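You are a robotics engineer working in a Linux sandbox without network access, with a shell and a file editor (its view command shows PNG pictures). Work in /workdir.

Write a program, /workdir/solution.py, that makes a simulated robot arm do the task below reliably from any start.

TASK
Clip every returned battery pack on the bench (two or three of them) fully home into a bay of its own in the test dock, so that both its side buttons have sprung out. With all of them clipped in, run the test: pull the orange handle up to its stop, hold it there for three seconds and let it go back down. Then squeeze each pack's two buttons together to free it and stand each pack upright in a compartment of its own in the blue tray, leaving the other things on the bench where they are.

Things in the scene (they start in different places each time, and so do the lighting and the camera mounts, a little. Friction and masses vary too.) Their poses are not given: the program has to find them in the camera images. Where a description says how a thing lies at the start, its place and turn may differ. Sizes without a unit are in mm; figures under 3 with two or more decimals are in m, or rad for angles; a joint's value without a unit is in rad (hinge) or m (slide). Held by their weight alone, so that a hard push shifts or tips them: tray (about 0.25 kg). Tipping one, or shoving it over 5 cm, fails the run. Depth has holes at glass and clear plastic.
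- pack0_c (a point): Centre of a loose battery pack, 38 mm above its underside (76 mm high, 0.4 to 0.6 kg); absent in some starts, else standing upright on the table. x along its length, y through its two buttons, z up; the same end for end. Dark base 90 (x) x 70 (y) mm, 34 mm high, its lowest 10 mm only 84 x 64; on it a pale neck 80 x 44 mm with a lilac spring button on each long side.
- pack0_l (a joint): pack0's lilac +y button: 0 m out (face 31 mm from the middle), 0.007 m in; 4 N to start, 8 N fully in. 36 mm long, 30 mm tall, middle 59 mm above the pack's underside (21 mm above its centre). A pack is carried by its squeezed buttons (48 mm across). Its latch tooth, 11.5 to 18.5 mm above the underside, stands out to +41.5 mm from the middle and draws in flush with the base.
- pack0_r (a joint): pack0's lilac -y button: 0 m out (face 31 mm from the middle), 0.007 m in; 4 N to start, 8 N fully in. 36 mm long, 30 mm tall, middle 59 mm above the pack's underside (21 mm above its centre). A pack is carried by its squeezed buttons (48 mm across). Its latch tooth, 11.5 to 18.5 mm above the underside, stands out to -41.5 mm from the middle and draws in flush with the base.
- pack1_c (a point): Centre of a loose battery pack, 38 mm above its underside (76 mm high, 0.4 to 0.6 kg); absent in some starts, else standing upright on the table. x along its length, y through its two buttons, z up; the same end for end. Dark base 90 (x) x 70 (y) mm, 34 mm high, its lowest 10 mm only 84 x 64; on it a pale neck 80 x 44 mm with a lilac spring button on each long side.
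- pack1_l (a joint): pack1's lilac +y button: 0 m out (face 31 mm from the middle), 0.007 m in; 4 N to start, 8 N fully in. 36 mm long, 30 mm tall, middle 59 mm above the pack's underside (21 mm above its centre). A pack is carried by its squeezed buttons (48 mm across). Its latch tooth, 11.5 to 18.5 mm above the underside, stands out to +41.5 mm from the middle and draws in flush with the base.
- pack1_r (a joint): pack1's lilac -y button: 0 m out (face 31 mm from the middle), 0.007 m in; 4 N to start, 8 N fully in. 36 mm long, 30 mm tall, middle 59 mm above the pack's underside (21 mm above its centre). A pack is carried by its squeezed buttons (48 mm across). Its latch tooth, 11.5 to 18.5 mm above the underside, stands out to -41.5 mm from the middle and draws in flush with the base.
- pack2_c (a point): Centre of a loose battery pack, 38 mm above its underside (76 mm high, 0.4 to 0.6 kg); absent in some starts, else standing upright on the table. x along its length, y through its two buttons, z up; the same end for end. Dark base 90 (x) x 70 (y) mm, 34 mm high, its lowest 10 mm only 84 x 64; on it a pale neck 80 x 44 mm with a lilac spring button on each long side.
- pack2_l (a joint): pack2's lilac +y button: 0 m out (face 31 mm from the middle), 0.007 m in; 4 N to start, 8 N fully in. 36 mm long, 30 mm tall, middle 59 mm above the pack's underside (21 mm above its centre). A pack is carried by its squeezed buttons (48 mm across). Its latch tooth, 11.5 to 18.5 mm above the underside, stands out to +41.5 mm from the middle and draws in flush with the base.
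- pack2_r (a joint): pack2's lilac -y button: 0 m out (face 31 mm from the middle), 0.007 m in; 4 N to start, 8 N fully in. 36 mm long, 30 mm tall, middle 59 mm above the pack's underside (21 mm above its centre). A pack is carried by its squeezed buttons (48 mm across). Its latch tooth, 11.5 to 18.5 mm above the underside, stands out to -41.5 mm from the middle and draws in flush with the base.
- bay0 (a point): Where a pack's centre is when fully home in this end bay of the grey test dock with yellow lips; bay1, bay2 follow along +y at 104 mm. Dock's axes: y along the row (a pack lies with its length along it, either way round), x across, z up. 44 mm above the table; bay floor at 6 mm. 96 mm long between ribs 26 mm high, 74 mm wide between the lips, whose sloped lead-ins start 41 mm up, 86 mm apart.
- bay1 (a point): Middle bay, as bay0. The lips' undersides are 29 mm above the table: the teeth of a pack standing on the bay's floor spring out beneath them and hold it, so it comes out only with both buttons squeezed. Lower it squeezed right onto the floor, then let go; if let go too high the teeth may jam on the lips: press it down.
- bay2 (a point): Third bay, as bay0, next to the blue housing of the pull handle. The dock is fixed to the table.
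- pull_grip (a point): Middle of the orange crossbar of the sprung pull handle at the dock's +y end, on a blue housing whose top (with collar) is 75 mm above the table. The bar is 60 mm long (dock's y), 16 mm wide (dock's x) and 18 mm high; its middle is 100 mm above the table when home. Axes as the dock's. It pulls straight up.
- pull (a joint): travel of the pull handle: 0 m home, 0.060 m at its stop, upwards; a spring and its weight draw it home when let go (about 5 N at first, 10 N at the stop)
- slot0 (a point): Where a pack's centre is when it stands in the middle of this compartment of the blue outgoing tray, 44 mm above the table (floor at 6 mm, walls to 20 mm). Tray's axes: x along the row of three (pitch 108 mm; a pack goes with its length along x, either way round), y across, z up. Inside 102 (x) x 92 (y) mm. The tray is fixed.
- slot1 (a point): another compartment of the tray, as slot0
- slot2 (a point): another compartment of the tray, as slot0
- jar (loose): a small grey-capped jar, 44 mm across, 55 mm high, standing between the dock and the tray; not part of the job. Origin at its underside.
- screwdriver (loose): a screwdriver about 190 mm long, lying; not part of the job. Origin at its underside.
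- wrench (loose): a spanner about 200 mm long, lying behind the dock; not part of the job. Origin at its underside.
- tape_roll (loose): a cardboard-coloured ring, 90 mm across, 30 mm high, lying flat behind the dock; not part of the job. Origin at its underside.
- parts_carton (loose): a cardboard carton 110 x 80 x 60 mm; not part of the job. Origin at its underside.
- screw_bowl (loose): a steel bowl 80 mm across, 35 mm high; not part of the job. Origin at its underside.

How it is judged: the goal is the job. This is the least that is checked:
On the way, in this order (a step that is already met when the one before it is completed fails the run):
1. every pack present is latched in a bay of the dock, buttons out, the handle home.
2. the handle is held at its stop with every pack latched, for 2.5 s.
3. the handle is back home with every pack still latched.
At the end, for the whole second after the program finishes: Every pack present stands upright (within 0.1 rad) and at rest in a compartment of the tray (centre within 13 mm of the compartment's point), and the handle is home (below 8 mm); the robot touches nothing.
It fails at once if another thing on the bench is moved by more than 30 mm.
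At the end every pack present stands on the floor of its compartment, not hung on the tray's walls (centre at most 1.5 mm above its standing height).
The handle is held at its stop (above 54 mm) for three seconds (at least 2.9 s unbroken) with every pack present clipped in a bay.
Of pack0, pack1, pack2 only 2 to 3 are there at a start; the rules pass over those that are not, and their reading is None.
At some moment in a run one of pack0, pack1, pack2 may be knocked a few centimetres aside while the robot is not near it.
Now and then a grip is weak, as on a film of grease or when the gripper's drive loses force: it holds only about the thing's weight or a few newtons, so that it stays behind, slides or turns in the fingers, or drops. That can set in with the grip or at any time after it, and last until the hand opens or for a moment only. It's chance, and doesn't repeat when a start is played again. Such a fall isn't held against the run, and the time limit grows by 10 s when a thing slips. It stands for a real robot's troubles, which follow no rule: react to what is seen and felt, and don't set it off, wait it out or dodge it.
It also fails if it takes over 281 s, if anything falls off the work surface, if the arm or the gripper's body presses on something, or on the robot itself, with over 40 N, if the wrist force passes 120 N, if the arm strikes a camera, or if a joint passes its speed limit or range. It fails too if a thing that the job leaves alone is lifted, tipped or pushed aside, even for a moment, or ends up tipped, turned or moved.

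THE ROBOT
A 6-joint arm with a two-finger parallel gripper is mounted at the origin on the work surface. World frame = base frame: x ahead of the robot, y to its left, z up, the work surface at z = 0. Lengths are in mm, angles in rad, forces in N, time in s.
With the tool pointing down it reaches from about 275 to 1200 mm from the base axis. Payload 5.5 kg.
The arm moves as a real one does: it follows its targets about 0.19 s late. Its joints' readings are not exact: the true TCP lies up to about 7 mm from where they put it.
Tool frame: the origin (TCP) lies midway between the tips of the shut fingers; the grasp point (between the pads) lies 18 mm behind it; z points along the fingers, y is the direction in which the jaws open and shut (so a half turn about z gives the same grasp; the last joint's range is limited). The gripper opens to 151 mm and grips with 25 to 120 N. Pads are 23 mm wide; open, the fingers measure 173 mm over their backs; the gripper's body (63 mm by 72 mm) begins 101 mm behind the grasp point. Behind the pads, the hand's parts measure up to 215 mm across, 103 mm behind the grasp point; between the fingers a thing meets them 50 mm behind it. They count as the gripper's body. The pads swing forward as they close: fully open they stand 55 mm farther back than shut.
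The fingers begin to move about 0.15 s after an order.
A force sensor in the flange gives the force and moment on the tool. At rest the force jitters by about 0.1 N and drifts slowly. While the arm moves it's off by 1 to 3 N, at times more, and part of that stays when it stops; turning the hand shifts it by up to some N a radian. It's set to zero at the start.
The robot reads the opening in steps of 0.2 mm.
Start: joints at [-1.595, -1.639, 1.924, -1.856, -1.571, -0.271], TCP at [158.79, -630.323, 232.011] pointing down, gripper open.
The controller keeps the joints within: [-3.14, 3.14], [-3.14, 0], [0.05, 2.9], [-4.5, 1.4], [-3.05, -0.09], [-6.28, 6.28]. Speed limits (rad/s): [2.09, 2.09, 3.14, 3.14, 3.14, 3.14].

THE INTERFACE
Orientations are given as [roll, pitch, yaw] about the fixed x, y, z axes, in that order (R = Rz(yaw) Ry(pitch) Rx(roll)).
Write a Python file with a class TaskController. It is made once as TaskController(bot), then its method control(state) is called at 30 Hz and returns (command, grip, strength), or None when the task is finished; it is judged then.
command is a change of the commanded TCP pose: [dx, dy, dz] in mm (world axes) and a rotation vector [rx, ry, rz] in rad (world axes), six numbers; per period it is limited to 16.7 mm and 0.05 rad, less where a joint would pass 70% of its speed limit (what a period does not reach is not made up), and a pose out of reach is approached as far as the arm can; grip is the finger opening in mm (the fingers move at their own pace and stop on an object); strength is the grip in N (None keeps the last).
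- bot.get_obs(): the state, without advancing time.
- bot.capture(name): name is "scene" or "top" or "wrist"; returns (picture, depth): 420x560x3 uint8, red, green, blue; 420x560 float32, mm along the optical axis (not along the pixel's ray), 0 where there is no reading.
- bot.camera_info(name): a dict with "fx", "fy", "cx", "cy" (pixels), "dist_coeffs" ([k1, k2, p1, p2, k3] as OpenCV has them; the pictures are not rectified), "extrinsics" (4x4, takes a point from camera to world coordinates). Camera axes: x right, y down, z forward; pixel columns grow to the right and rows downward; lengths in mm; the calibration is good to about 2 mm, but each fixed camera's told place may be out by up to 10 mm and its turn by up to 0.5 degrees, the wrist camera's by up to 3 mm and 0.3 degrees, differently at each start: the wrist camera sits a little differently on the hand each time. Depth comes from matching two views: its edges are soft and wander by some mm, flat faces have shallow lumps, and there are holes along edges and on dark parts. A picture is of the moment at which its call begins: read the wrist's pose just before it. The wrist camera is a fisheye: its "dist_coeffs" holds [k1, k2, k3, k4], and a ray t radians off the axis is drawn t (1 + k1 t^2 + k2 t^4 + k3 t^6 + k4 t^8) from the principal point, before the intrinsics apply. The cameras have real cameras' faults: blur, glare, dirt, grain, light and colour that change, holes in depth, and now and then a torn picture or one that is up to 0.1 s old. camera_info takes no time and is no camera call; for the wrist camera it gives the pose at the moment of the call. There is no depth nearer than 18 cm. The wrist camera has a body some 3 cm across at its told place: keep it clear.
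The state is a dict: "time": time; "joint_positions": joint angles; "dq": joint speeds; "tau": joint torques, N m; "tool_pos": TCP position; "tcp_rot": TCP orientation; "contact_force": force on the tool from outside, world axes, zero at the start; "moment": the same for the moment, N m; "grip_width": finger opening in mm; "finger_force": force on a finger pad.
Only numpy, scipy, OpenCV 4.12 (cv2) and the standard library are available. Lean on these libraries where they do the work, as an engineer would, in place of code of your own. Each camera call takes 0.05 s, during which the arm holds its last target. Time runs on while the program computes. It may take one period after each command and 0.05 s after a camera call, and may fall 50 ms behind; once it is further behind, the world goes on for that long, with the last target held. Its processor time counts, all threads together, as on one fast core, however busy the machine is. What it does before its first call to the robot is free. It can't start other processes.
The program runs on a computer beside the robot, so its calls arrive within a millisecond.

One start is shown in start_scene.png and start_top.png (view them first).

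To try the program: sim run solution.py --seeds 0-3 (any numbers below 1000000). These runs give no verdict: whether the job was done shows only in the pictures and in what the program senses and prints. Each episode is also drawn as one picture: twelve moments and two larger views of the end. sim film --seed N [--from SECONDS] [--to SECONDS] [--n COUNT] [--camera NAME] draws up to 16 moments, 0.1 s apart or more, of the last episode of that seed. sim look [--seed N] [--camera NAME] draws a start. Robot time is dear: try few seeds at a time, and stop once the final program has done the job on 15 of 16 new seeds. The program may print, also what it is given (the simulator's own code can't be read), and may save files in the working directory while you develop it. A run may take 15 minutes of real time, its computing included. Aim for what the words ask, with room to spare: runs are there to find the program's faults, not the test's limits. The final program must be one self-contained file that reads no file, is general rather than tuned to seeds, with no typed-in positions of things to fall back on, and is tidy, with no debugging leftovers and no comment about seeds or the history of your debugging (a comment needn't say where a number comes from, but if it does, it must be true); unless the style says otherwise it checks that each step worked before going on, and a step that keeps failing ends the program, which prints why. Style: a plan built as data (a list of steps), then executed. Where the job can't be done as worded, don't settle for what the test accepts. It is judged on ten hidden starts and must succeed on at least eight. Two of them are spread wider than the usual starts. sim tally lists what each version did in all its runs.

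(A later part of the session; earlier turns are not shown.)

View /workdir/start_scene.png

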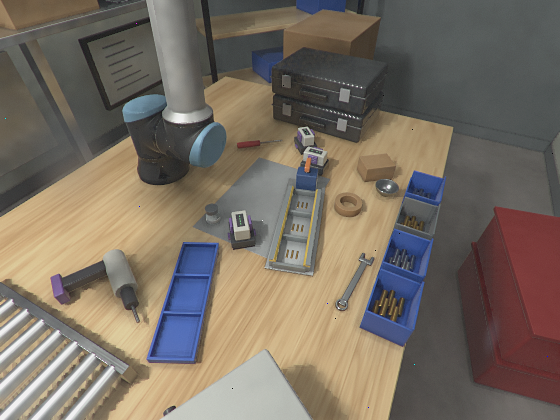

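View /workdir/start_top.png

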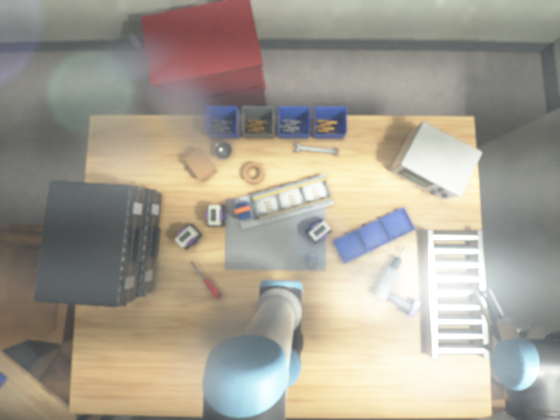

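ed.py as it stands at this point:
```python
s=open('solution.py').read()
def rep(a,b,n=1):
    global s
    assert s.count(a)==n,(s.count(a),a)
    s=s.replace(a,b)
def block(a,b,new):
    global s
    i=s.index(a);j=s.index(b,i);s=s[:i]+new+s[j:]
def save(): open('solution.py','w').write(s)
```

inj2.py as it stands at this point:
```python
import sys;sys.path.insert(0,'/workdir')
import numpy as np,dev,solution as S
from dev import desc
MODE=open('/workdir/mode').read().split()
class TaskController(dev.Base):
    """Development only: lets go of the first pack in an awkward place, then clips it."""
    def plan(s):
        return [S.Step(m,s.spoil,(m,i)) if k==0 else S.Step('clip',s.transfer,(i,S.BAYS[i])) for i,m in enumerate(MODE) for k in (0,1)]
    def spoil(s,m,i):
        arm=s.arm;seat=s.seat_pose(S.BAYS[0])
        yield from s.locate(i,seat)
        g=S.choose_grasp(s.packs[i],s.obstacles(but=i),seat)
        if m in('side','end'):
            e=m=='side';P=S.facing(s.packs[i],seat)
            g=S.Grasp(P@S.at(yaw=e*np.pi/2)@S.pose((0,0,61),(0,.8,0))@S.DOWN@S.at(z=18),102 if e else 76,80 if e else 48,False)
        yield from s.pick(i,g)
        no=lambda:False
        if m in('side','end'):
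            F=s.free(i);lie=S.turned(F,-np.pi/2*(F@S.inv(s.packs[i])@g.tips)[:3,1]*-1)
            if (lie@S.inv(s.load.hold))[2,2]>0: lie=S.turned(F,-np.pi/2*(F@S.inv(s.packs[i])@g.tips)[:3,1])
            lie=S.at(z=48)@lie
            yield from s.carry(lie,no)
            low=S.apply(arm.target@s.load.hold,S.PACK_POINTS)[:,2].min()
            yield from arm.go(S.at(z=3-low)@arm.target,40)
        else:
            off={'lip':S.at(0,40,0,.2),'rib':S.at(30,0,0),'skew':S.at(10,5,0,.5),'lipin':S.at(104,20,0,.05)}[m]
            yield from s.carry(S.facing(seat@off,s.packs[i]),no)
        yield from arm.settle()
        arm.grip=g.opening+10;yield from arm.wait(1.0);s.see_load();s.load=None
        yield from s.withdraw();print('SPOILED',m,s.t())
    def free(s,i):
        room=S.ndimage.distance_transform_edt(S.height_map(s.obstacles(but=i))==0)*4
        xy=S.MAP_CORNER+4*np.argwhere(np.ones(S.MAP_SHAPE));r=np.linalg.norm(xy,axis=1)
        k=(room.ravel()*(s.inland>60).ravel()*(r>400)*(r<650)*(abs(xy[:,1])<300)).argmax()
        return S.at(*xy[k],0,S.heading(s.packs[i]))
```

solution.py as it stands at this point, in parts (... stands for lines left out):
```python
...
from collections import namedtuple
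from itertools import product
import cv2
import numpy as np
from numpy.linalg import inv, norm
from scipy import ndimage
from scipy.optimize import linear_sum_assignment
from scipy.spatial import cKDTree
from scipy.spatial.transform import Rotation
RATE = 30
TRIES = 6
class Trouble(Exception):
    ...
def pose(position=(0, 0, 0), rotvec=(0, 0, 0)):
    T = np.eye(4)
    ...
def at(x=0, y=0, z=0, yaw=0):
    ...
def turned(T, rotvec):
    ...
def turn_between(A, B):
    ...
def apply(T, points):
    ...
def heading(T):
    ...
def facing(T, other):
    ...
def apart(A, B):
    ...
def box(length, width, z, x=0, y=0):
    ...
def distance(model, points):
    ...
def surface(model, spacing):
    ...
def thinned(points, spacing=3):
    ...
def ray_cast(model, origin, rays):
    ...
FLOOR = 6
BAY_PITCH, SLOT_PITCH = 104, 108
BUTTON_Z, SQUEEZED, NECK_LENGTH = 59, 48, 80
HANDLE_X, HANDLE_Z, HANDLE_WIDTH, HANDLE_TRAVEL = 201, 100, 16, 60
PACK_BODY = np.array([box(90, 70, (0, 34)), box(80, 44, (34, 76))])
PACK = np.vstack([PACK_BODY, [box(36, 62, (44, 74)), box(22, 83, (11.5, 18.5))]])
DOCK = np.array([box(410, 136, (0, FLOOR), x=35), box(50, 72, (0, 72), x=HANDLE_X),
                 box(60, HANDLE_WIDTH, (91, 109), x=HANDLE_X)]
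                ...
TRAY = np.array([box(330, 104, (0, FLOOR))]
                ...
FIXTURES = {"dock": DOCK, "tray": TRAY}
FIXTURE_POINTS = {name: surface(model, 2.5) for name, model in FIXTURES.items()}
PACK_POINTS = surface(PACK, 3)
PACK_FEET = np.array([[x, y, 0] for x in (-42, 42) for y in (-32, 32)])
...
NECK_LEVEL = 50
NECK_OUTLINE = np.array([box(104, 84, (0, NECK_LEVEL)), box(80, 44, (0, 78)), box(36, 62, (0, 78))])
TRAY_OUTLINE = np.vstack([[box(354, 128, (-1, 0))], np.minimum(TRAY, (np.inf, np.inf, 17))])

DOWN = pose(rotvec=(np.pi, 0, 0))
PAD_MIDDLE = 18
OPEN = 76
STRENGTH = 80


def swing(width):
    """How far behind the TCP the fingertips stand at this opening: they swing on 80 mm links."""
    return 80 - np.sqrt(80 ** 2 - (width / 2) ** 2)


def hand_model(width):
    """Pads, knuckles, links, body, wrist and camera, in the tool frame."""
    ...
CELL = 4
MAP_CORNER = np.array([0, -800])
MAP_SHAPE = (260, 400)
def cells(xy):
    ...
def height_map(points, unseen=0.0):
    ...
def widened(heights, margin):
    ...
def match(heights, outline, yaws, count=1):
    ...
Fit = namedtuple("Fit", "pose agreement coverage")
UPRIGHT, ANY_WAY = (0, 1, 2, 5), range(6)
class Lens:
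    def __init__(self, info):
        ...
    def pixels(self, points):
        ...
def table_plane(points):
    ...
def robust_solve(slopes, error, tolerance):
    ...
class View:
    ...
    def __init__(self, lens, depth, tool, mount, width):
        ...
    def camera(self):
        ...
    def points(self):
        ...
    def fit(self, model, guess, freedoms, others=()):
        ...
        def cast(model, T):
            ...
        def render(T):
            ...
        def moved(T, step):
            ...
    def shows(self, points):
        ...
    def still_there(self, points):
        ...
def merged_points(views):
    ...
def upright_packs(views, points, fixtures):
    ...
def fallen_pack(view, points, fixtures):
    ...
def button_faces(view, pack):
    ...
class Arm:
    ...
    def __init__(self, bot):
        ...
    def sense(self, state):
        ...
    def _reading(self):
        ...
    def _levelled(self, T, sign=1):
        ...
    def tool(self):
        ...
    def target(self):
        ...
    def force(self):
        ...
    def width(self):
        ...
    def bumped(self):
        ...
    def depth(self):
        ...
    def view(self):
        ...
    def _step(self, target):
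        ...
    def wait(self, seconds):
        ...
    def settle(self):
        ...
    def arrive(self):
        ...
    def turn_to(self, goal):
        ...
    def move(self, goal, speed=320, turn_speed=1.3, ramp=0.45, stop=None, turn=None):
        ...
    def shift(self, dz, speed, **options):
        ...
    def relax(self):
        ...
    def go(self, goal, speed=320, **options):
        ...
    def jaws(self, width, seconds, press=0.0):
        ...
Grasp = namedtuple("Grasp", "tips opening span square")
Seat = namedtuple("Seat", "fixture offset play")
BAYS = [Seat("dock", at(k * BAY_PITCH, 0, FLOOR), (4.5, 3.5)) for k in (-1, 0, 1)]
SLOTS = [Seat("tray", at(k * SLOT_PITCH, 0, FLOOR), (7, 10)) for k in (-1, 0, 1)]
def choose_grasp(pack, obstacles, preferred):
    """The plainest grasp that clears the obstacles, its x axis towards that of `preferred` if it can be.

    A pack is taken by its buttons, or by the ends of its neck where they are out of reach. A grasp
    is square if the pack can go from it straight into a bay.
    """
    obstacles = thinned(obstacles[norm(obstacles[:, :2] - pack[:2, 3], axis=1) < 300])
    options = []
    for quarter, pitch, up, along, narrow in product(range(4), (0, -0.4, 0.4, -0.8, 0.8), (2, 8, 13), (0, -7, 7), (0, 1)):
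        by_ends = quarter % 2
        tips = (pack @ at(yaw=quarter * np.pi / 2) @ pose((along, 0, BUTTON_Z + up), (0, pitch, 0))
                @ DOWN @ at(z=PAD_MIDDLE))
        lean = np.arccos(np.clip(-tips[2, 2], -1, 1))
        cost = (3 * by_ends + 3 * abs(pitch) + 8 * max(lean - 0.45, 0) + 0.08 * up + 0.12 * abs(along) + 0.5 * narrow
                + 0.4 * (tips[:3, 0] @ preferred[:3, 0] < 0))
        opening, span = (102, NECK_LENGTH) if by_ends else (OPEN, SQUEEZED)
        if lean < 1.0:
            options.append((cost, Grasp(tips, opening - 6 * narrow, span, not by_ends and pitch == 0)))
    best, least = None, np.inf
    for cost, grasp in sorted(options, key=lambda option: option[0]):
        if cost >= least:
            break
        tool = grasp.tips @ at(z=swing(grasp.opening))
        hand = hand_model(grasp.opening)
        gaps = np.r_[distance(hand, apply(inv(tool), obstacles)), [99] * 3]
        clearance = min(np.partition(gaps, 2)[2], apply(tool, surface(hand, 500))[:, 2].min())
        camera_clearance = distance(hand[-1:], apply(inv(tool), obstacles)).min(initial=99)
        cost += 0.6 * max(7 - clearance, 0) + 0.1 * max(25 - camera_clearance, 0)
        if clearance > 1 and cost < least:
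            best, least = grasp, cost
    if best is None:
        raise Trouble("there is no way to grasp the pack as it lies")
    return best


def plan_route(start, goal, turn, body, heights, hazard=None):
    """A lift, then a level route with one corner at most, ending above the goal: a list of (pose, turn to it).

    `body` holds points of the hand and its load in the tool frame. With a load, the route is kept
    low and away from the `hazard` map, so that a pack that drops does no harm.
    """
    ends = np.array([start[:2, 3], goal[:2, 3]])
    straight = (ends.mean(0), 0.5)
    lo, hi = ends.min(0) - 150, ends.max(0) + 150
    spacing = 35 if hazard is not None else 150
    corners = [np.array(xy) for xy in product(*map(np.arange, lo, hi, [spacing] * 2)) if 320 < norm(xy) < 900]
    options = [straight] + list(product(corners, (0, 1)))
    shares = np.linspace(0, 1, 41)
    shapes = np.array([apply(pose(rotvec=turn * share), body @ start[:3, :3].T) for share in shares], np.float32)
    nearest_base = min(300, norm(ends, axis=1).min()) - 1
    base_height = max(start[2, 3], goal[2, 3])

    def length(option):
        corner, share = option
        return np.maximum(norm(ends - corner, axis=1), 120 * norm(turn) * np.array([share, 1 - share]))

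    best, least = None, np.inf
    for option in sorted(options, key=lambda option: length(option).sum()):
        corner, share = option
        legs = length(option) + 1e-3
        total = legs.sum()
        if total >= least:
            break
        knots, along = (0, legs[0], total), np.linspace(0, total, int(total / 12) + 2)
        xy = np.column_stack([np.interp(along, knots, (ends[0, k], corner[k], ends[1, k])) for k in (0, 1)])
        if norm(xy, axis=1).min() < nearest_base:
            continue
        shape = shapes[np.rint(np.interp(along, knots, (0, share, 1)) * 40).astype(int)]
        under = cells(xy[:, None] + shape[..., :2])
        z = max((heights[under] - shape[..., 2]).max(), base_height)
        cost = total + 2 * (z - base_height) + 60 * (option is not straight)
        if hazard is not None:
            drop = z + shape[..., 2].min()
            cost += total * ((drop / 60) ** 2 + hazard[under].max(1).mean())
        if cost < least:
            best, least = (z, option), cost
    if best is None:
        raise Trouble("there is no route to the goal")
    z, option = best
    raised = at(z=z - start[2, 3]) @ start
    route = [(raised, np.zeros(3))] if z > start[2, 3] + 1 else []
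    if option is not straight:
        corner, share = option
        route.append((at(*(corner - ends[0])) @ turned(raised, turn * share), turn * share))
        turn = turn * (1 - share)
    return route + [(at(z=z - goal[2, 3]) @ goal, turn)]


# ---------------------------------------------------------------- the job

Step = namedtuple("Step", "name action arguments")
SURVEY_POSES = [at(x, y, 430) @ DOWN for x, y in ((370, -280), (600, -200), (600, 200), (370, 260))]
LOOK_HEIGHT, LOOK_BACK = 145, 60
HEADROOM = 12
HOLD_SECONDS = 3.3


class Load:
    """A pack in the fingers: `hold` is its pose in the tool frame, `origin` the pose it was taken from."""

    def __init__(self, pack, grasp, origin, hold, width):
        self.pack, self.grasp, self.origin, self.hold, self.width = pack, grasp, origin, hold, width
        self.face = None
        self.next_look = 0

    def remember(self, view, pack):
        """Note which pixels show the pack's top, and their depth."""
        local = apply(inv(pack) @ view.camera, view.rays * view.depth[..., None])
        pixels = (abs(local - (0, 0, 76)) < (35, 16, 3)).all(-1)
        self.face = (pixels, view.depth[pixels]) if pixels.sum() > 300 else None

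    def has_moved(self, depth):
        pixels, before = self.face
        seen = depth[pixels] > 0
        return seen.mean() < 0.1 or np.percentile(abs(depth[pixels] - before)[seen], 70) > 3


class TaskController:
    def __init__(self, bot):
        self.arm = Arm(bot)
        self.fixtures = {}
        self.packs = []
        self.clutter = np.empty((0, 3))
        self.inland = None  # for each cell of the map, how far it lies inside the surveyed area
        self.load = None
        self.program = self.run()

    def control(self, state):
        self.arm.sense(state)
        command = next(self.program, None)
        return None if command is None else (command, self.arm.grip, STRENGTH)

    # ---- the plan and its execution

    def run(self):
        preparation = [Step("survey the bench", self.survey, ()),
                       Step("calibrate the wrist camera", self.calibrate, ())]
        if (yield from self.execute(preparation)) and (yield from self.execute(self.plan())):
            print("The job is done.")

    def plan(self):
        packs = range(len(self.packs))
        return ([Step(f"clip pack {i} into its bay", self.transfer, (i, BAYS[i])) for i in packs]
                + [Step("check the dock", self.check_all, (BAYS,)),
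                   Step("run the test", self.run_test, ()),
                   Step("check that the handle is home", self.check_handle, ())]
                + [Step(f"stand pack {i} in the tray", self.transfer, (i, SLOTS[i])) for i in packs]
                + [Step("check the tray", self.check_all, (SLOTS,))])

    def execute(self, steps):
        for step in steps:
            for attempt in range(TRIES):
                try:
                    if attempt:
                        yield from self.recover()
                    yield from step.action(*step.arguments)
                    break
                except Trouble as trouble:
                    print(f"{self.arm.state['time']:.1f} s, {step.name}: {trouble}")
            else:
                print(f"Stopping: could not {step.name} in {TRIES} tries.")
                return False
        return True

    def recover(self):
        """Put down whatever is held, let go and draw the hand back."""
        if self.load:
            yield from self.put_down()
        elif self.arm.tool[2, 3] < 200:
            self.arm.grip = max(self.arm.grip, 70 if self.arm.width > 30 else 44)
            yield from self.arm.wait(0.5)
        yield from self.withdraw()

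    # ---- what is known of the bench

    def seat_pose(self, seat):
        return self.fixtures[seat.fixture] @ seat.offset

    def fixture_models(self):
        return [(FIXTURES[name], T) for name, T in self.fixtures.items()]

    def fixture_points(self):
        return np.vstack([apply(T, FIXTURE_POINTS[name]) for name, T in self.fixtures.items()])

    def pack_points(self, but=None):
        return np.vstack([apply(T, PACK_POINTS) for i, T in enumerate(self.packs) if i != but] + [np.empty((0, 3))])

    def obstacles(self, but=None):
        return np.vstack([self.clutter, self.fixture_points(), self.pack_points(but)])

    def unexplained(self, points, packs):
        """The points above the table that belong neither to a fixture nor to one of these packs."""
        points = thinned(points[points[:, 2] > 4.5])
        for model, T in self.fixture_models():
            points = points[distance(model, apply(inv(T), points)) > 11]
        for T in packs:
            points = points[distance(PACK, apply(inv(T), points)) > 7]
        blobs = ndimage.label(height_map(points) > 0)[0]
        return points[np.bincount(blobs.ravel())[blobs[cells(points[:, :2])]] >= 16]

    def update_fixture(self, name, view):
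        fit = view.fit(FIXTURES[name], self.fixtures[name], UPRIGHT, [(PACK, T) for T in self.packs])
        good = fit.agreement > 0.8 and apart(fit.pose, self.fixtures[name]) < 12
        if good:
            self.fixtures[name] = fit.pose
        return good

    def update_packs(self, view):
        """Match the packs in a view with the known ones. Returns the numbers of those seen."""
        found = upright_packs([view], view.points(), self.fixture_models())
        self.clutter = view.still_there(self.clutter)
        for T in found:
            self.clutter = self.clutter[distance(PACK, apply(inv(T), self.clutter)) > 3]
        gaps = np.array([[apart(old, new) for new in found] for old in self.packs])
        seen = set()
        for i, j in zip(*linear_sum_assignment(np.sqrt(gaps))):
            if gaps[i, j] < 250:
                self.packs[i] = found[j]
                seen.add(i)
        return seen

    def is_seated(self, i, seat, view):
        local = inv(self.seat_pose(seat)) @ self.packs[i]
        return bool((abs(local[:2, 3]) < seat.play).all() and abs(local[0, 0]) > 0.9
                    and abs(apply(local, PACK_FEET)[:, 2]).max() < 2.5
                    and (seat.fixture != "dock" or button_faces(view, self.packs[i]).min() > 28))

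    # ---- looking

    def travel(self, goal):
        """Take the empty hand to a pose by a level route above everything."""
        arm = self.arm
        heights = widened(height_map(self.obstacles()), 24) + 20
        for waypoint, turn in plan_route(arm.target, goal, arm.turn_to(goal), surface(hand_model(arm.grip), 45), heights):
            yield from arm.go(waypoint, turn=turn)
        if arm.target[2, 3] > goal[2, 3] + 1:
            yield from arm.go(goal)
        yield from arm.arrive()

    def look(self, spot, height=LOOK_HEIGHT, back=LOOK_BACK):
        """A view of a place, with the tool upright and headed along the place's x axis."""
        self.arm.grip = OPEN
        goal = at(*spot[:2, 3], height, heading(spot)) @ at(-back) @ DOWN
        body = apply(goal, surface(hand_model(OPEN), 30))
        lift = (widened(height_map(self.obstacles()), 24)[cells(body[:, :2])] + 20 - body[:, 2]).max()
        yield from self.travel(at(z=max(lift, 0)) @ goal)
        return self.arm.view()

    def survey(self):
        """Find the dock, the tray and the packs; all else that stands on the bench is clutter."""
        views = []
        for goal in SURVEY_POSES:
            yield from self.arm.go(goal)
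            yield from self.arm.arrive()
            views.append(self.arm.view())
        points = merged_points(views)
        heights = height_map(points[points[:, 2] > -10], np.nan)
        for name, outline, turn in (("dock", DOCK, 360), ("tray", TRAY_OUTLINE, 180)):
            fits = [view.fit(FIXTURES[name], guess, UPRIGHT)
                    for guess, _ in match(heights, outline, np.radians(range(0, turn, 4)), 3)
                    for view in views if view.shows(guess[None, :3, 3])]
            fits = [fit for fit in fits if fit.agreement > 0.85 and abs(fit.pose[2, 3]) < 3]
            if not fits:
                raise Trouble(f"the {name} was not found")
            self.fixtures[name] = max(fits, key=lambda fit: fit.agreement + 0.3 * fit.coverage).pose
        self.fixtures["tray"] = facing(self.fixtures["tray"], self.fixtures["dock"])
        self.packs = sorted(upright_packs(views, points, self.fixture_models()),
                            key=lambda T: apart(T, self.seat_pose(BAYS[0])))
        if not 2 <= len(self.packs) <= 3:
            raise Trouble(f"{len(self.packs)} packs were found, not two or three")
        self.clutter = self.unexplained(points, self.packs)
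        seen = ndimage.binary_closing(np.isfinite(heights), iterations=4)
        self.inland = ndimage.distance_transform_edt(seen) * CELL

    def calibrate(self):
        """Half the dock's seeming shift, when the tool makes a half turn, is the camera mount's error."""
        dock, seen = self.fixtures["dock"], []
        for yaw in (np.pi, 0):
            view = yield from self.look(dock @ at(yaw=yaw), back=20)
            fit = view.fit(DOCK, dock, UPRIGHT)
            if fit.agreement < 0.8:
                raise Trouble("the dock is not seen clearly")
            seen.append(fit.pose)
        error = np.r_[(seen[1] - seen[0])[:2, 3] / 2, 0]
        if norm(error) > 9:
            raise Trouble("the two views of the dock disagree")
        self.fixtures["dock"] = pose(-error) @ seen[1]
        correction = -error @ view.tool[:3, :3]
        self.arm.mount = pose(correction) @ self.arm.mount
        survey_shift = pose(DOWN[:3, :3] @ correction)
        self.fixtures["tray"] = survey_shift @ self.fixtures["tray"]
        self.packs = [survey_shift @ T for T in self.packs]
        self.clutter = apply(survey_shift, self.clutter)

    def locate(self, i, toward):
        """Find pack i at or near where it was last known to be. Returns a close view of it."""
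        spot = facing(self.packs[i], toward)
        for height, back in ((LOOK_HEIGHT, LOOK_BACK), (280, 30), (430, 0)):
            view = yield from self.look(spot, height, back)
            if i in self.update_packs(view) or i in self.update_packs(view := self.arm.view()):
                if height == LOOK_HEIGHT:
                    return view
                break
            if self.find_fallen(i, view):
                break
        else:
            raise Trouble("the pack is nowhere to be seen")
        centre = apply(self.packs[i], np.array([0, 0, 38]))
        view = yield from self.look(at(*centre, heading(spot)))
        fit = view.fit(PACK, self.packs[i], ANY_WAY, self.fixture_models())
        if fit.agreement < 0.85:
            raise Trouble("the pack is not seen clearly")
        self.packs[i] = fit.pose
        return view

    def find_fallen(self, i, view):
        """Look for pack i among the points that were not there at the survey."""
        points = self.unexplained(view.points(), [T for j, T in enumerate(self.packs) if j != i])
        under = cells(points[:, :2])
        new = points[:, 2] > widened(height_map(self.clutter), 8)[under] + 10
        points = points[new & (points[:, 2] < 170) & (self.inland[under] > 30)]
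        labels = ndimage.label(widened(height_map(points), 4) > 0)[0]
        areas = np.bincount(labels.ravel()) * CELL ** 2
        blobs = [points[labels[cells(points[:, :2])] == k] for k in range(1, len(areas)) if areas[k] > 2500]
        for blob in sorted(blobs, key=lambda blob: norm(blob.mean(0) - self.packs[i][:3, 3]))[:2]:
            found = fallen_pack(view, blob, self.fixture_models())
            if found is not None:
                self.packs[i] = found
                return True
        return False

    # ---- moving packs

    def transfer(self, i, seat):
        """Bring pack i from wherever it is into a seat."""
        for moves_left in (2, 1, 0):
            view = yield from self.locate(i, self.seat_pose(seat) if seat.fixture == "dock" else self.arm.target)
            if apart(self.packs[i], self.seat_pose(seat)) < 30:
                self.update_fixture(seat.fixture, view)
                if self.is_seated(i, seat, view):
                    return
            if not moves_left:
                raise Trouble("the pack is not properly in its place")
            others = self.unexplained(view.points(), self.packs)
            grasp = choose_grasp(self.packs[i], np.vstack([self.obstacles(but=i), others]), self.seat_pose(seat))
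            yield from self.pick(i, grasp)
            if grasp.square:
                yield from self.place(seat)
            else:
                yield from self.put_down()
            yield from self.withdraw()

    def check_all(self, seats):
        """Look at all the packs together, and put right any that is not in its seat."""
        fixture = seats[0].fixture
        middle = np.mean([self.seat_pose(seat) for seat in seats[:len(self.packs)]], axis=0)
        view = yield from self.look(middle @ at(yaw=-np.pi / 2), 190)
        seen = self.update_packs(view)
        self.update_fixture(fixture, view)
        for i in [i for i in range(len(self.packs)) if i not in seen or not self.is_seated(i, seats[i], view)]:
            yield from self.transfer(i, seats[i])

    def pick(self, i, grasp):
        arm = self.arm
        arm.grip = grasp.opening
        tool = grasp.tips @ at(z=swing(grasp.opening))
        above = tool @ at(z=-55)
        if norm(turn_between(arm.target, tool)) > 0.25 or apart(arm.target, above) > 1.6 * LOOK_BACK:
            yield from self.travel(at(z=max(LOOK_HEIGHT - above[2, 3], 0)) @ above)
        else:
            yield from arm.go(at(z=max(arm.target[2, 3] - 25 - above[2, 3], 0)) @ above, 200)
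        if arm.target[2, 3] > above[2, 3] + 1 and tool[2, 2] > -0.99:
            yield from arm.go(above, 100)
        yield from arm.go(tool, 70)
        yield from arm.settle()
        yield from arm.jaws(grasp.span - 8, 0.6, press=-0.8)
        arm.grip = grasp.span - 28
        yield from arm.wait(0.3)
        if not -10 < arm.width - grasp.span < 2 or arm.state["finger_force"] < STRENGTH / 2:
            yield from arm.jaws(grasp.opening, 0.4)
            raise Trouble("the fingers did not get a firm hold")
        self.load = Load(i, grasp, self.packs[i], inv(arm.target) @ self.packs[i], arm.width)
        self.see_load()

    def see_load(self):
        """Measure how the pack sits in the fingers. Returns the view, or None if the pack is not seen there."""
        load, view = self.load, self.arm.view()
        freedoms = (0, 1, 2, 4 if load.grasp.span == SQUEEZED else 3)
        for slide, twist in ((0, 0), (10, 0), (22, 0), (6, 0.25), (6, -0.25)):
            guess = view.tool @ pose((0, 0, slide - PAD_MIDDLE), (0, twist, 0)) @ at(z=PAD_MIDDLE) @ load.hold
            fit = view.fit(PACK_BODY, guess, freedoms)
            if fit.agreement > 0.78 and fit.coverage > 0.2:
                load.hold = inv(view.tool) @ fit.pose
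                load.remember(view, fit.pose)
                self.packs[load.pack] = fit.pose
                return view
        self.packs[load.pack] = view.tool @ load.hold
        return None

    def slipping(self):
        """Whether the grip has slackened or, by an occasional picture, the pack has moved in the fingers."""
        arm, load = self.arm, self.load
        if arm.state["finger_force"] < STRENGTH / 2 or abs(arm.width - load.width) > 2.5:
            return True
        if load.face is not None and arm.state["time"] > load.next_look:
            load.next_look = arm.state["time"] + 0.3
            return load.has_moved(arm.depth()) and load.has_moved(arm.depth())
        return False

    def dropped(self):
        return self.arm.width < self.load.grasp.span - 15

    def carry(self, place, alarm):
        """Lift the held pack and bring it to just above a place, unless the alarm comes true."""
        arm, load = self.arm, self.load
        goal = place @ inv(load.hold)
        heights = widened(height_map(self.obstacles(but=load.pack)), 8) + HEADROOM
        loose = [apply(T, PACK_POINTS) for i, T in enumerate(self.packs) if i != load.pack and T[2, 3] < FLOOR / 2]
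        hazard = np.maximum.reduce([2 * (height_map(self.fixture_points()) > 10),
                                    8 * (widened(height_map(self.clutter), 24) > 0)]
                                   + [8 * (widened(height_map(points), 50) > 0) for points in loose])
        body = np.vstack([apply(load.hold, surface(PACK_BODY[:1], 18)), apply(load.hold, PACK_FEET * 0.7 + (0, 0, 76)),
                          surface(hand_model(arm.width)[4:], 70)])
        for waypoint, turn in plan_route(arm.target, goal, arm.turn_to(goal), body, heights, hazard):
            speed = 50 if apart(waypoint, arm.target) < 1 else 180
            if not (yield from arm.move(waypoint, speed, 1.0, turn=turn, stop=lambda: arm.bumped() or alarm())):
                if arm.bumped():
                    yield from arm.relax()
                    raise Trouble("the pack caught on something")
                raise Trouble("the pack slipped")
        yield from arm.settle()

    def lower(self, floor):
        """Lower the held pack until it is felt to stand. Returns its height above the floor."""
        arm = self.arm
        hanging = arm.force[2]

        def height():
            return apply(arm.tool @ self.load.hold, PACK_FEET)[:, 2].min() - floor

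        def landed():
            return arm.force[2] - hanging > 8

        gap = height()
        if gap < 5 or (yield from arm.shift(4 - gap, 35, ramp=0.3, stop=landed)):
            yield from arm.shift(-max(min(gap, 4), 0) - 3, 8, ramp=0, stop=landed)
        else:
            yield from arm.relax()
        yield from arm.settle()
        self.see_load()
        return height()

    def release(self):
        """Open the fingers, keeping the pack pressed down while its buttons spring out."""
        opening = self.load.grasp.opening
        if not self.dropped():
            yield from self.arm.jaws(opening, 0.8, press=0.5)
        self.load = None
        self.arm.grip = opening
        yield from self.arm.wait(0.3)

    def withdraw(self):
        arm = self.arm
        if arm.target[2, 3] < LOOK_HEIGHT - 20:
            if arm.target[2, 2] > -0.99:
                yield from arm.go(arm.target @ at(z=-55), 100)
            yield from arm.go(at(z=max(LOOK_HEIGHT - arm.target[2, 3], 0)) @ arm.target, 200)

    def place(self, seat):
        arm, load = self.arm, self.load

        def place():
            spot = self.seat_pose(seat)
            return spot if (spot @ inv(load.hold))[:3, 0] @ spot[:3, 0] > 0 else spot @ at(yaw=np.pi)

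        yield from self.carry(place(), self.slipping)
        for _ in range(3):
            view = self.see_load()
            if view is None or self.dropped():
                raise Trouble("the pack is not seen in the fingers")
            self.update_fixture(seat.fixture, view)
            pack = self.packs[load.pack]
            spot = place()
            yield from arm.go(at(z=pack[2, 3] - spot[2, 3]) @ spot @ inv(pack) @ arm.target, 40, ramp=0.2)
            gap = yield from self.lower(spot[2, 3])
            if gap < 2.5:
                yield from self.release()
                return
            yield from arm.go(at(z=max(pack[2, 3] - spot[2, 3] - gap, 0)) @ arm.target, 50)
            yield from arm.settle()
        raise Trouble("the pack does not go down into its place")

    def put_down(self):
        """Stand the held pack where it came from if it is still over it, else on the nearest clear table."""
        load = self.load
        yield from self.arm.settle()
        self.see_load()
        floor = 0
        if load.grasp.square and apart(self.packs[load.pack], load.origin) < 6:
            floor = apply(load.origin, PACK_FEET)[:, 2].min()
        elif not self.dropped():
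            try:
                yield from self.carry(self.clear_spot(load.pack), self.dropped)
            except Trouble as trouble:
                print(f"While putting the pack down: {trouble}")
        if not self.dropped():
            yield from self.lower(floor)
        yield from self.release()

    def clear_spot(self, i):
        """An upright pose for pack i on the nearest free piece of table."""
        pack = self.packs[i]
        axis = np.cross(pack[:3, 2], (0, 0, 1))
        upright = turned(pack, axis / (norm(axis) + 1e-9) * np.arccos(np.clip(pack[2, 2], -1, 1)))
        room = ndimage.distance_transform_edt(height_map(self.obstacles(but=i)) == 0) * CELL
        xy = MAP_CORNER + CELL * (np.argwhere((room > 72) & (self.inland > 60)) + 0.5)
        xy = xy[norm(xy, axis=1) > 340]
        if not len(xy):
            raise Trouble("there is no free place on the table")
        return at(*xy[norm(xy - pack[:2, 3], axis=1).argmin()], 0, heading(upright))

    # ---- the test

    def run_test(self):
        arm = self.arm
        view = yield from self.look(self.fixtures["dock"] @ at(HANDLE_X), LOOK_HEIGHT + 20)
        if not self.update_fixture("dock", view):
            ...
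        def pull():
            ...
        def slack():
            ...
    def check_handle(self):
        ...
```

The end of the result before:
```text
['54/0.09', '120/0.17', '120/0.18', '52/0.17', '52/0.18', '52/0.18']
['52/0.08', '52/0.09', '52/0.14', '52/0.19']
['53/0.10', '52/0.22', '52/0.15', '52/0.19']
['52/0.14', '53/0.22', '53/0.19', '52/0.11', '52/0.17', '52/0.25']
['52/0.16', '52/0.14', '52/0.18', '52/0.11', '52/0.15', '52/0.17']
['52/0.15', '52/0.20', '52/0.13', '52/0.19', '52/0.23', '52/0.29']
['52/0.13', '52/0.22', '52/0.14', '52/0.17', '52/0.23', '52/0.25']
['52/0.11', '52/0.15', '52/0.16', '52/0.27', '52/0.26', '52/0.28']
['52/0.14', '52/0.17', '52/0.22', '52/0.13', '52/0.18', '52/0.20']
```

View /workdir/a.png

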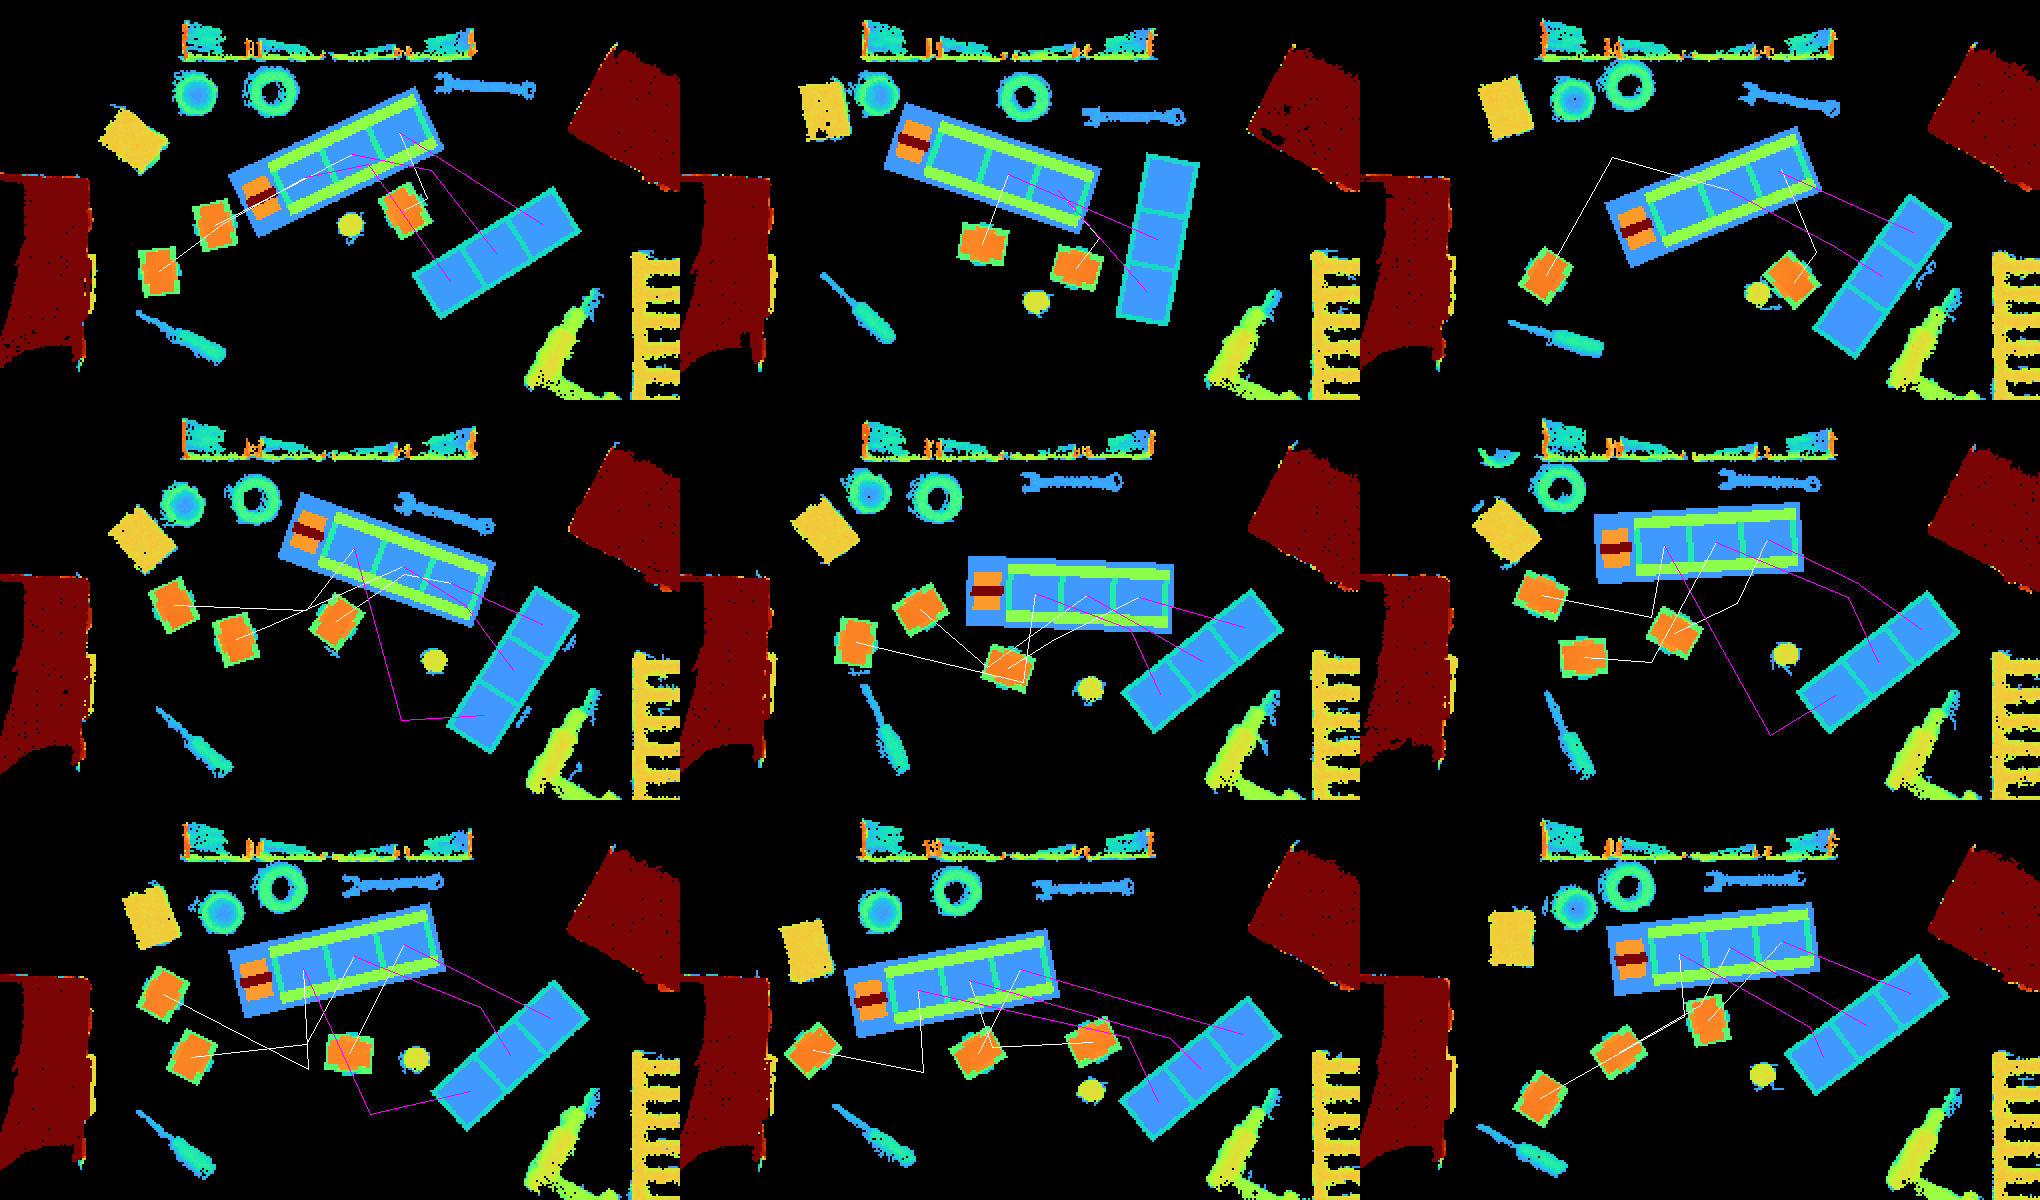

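```bash
cd /workdir; python3 - <<'E'
from ed import *
block("def plan_route(","# ---------------------------------------------------------------- the job",'''def plan_route(start, goal, turn, body, heights, hazard=None):
    """A lift, then a level route of a few legs that ends above the goal: a list of (pose, turn made on the way).

    `body` holds points of the hand and its load in the tool frame. With a load, the route is kept
    low and away from the `hazard` map, so that a pack that drops does no harm.
    """
    first, last = start[:2, 3], goal[:2, 3]
    spacing = 150 if hazard is None else 40
    grid = product(*map(np.arange, np.minimum(first, last) - 160, np.maximum(first, last) + 160, [spacing] * 2))
    corners = [np.array(xy) for xy in grid if 320 < norm(xy) < 900]
    side_entries = [] if hazard is None else [last + side * 120 * goal[:2, 1] for side in (-1, 1)]
    vias = [[]] + [[xy] for xy in corners + side_entries] + [list(pair) for pair in product(corners, side_entries)]
    options = []
    for via in vias:
        path = np.array([first, *via, last])
        for turning_leg in range(min(len(via) + 1, 2)):
            legs = norm(np.diff(path, axis=0), axis=1) + 1e-3
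            legs[turning_leg] = max(legs[turning_leg], 150 * norm(turn))
            options.append((legs.sum() + 70 * len(via), path, turning_leg, legs))

    shapes = np.array([apply(pose(rotvec=turn * share), body @ start[:3, :3].T) for share in np.linspace(0, 1, 41)])
    nearest_to_base = min(300, norm(first), norm(last)) - 1
    lowest = max(start[2, 3], goal[2, 3])
    best, least = None, np.inf
    for length, path, turning_leg, legs in sorted(options, key=lambda option: option[0]):
        if length >= least:
            break
        knots = np.r_[0, np.cumsum(legs)]
        along = np.linspace(0, knots[-1], int(knots[-1] / 12) + 2)
        xy = np.column_stack([np.interp(along, knots, coordinate) for coordinate in path.T])
        if norm(xy, axis=1).min() < nearest_to_base:
            continue
        shape = shapes[np.rint(np.interp(along, knots[turning_leg:turning_leg + 2], (0, 40))).astype(int)]
        under = cells(xy[:, None] + shape[..., :2])
        z = max((heights[under] - shape[..., 2]).max(), lowest)
        cost = length + 2 * (z - lowest)
        if hazard is not None:
            fall = z + shape[..., 2].min()
            cost += knots[-1] * ((max(fall - 55, 0) / 25) ** 2 + hazard[under].max(1).mean())
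        if cost < least:
            best, least = (z, path, turning_leg), cost
    if best is None:
        raise Trouble("there is no route to the goal")

    z, path, turning_leg = best
    route = [(at(z=z - start[2, 3]) @ start, np.zeros(3))] if z > start[2, 3] + 1 else []
    for leg, xy in enumerate(path[1:]):
        waypoint = (goal if leg >= turning_leg else start).copy()
        waypoint[:3, 3] = *xy, z
        route.append((waypoint, turn * (leg == turning_leg)))
    return route


''')
rep('''STRENGTH = 80
''','''STRENGTH = 80
WRIST = np.array([0, 0, -400])  # in the tool frame
WRIST_MIN_REACH = 285
''')
rep("        if lean < 1.0:","        if lean < 1.0 and norm(apply(tips, WRIST)[:2]) > WRIST_MIN_REACH:")
block("    def clear_spot(self","    # ---- the test",'''    def clear_spot(self):
        """An upright pose for the held pack on the nearest free piece of table that the hand can get to."""
        load, pack = self.load, self.packs[self.load.pack]
        axis = np.cross(pack[:3, 2], (0, 0, 1))
        upright = turned(pack, axis / (norm(axis) + 1e-9) * np.arccos(np.clip(pack[2, 2], -1, 1)))
        heights = height_map(self.obstacles(but=load.pack))
        free = (ndimage.distance_transform_edt(heights == 0) * CELL > 72) & (self.inland > 60)
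        xy = MAP_CORNER + CELL * (2 * np.argwhere(free[::2, ::2]) + 0.5)
        heights = widened(heights, 20)
        options = []
        for turn in np.radians((0, 60, -60, 120, -120, 180)):
            tool = at(yaw=heading(upright) + turn) @ inv(load.hold)
            hand = apply(tool, surface(hand_model(load.grasp.opening), 50))
            fits = ((heights[cells(xy[:, None] + hand[:, :2])] < hand[:, 2] - 5).all(1) & (norm(xy, axis=1) > 340)
                    & (norm(xy + apply(tool, WRIST)[:2], axis=1) > WRIST_MIN_REACH + 40))
            options += [(norm(spot - pack[:2, 3]) + 100 * abs(turn), *spot, heading(upright) + turn) for spot in xy[fits]]
            if options and min(options)[0] < 100 * (abs(turn) + 1):
                break
        if not options:
            raise Trouble("there is no free place on the table")
        _, x, y, yaw = min(options)
        return at(x, y, 0, yaw)

''')
rep("self.clear_spot(load.pack)","self.clear_spot()")
save()
E
python3 o5.py; sed -i 's/P=S.facing(s.packs\[i\],seat)/P=max([s.packs[i],s.packs[i]@S.at(yaw=np.pi)],key=lambda P:np.linalg.norm(S.apply(P@S.at(yaw=e*np.pi\/2)@S.pose((0,0,61),(0,.8,0))@S.DOWN,S.WRIST)[:2]))/; s/return S.at(\*xy\[k\],0,S.heading(s.packs\[i\]))/return S.at(*xy[k],0,np.pi\/2*(MODE[i]=="end")+np.arctan2(xy[k][1],xy[k][0])+np.pi\/2*(MODE[i]=="side")*2*0+np.pi\/2*0)/' inj2.py; python3 - <<'E'
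s=open('/workdir/inj2.py').read()
s=s.replace('np.pi/2*(MODE[i]=="end")+np.arctan2(xy[k][1],xy[k][0])+np.pi/2*(MODE[i]=="side")*2*0+np.pi/2*0','np.pi/2*(MODE[i]=="end")+np.arctan2(xy[k][1],xy[k][0])')
open('/workdir/inj2.py','w').write(s)
E
echo 2 > verbose; sim run inj2.py --seeds 7 | cut -c1-170
```

View /workdir/a.png

```text
['54/0.24', '52/0.47', '52/0.52', '52/0.43', '52/0.51', '52/0.51']
['52/0.20', '52/0.06', '52/0.35', '52/0.48']
['53/0.27', '52/0.63', '52/0.42', '52/0.50']
['53/0.33', '53/0.55', '53/0.54', '52/0.27', '52/0.45', '52/0.62']
['52/0.38', '52/0.38', '52/0.50', '52/0.22', '52/0.35', '52/0.48']
['52/0.21', '52/0.50', '52/0.37', '52/0.45', '52/0.63', '52/0.69']
['52/0.17', '52/0.60', '52/0.37', '52/0.42', '52/0.53', '52/0.64']
['52/0.12', '52/0.40', '52/0.44', '52/0.66', '52/0.72', '52/0.78']
['52/0.20', '52/0.44', '52/0.55', '52/0.30', '52/0.41', '52/0.55']
seed 7: stopped at 46.58 s: the arm or the gripper's body pressed on something with over 40 N (arm wrist2 on cases_c1) (46.58 s, 7.51 s of it while the program computed)
  peaks (forces smoothed over 0.04 s; joint_speed as a share of its limit): {'wrist_N': 5.9, 'joint_speed': 0.67}
  printed:
    id 954068
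      0.0-7.8 survey dF [-6. -2. -2.] [0. 3. 3.] ['[598.97 103.91  -0.79] rpy[  0.     0.   101.45]', '[ 493.74 -439.87   -0.78] rpy[  0.     0.   130.54]', '[452.91  86.
      7.8-19.1 calibrate dF [-3. -5. -2.] [4. 1. 2.] ['[602.84 101.62  -0.3 ] rpy[  0.     0.   101.71]', '[ 494.49 -442.36   -0.77] rpy[  0.     0.   130.54]', '[453.65 
      19.1-20.4 locate dF [-1. -2.  0.] [2. 1. 1.] [456.11  84.24  -0.38] rpy[ -0.17   0.03 120.78]
      20.4-26.5 pick dF [-2. -1. -6.] [ 3. 10.  2.] open 102 sq False hold [43.76  0.   16.7 ] rpy[134.16   0.   -90.  ] w 78.6
      26.5-32.0 carry dF [-2. -1. -2.] [3. 2. 1.] hold [43.76  0.   16.7 ] rpy[134.16   0.   -90.  ] z 88
      34.9-37.3 withdraw dF [-1. -1. -2.] [1. 1. 1.] 
    SPOILED side 37.3
      37.3-42.8 locate dF [-5. -3. -2.] [1. 2. 2.] [379.75 139.77  40.06] rpy[  99.69   -0.05 -161.83]
seed 7 drawn, picture: /workdir/pics/film_24_7.png
1 run
```

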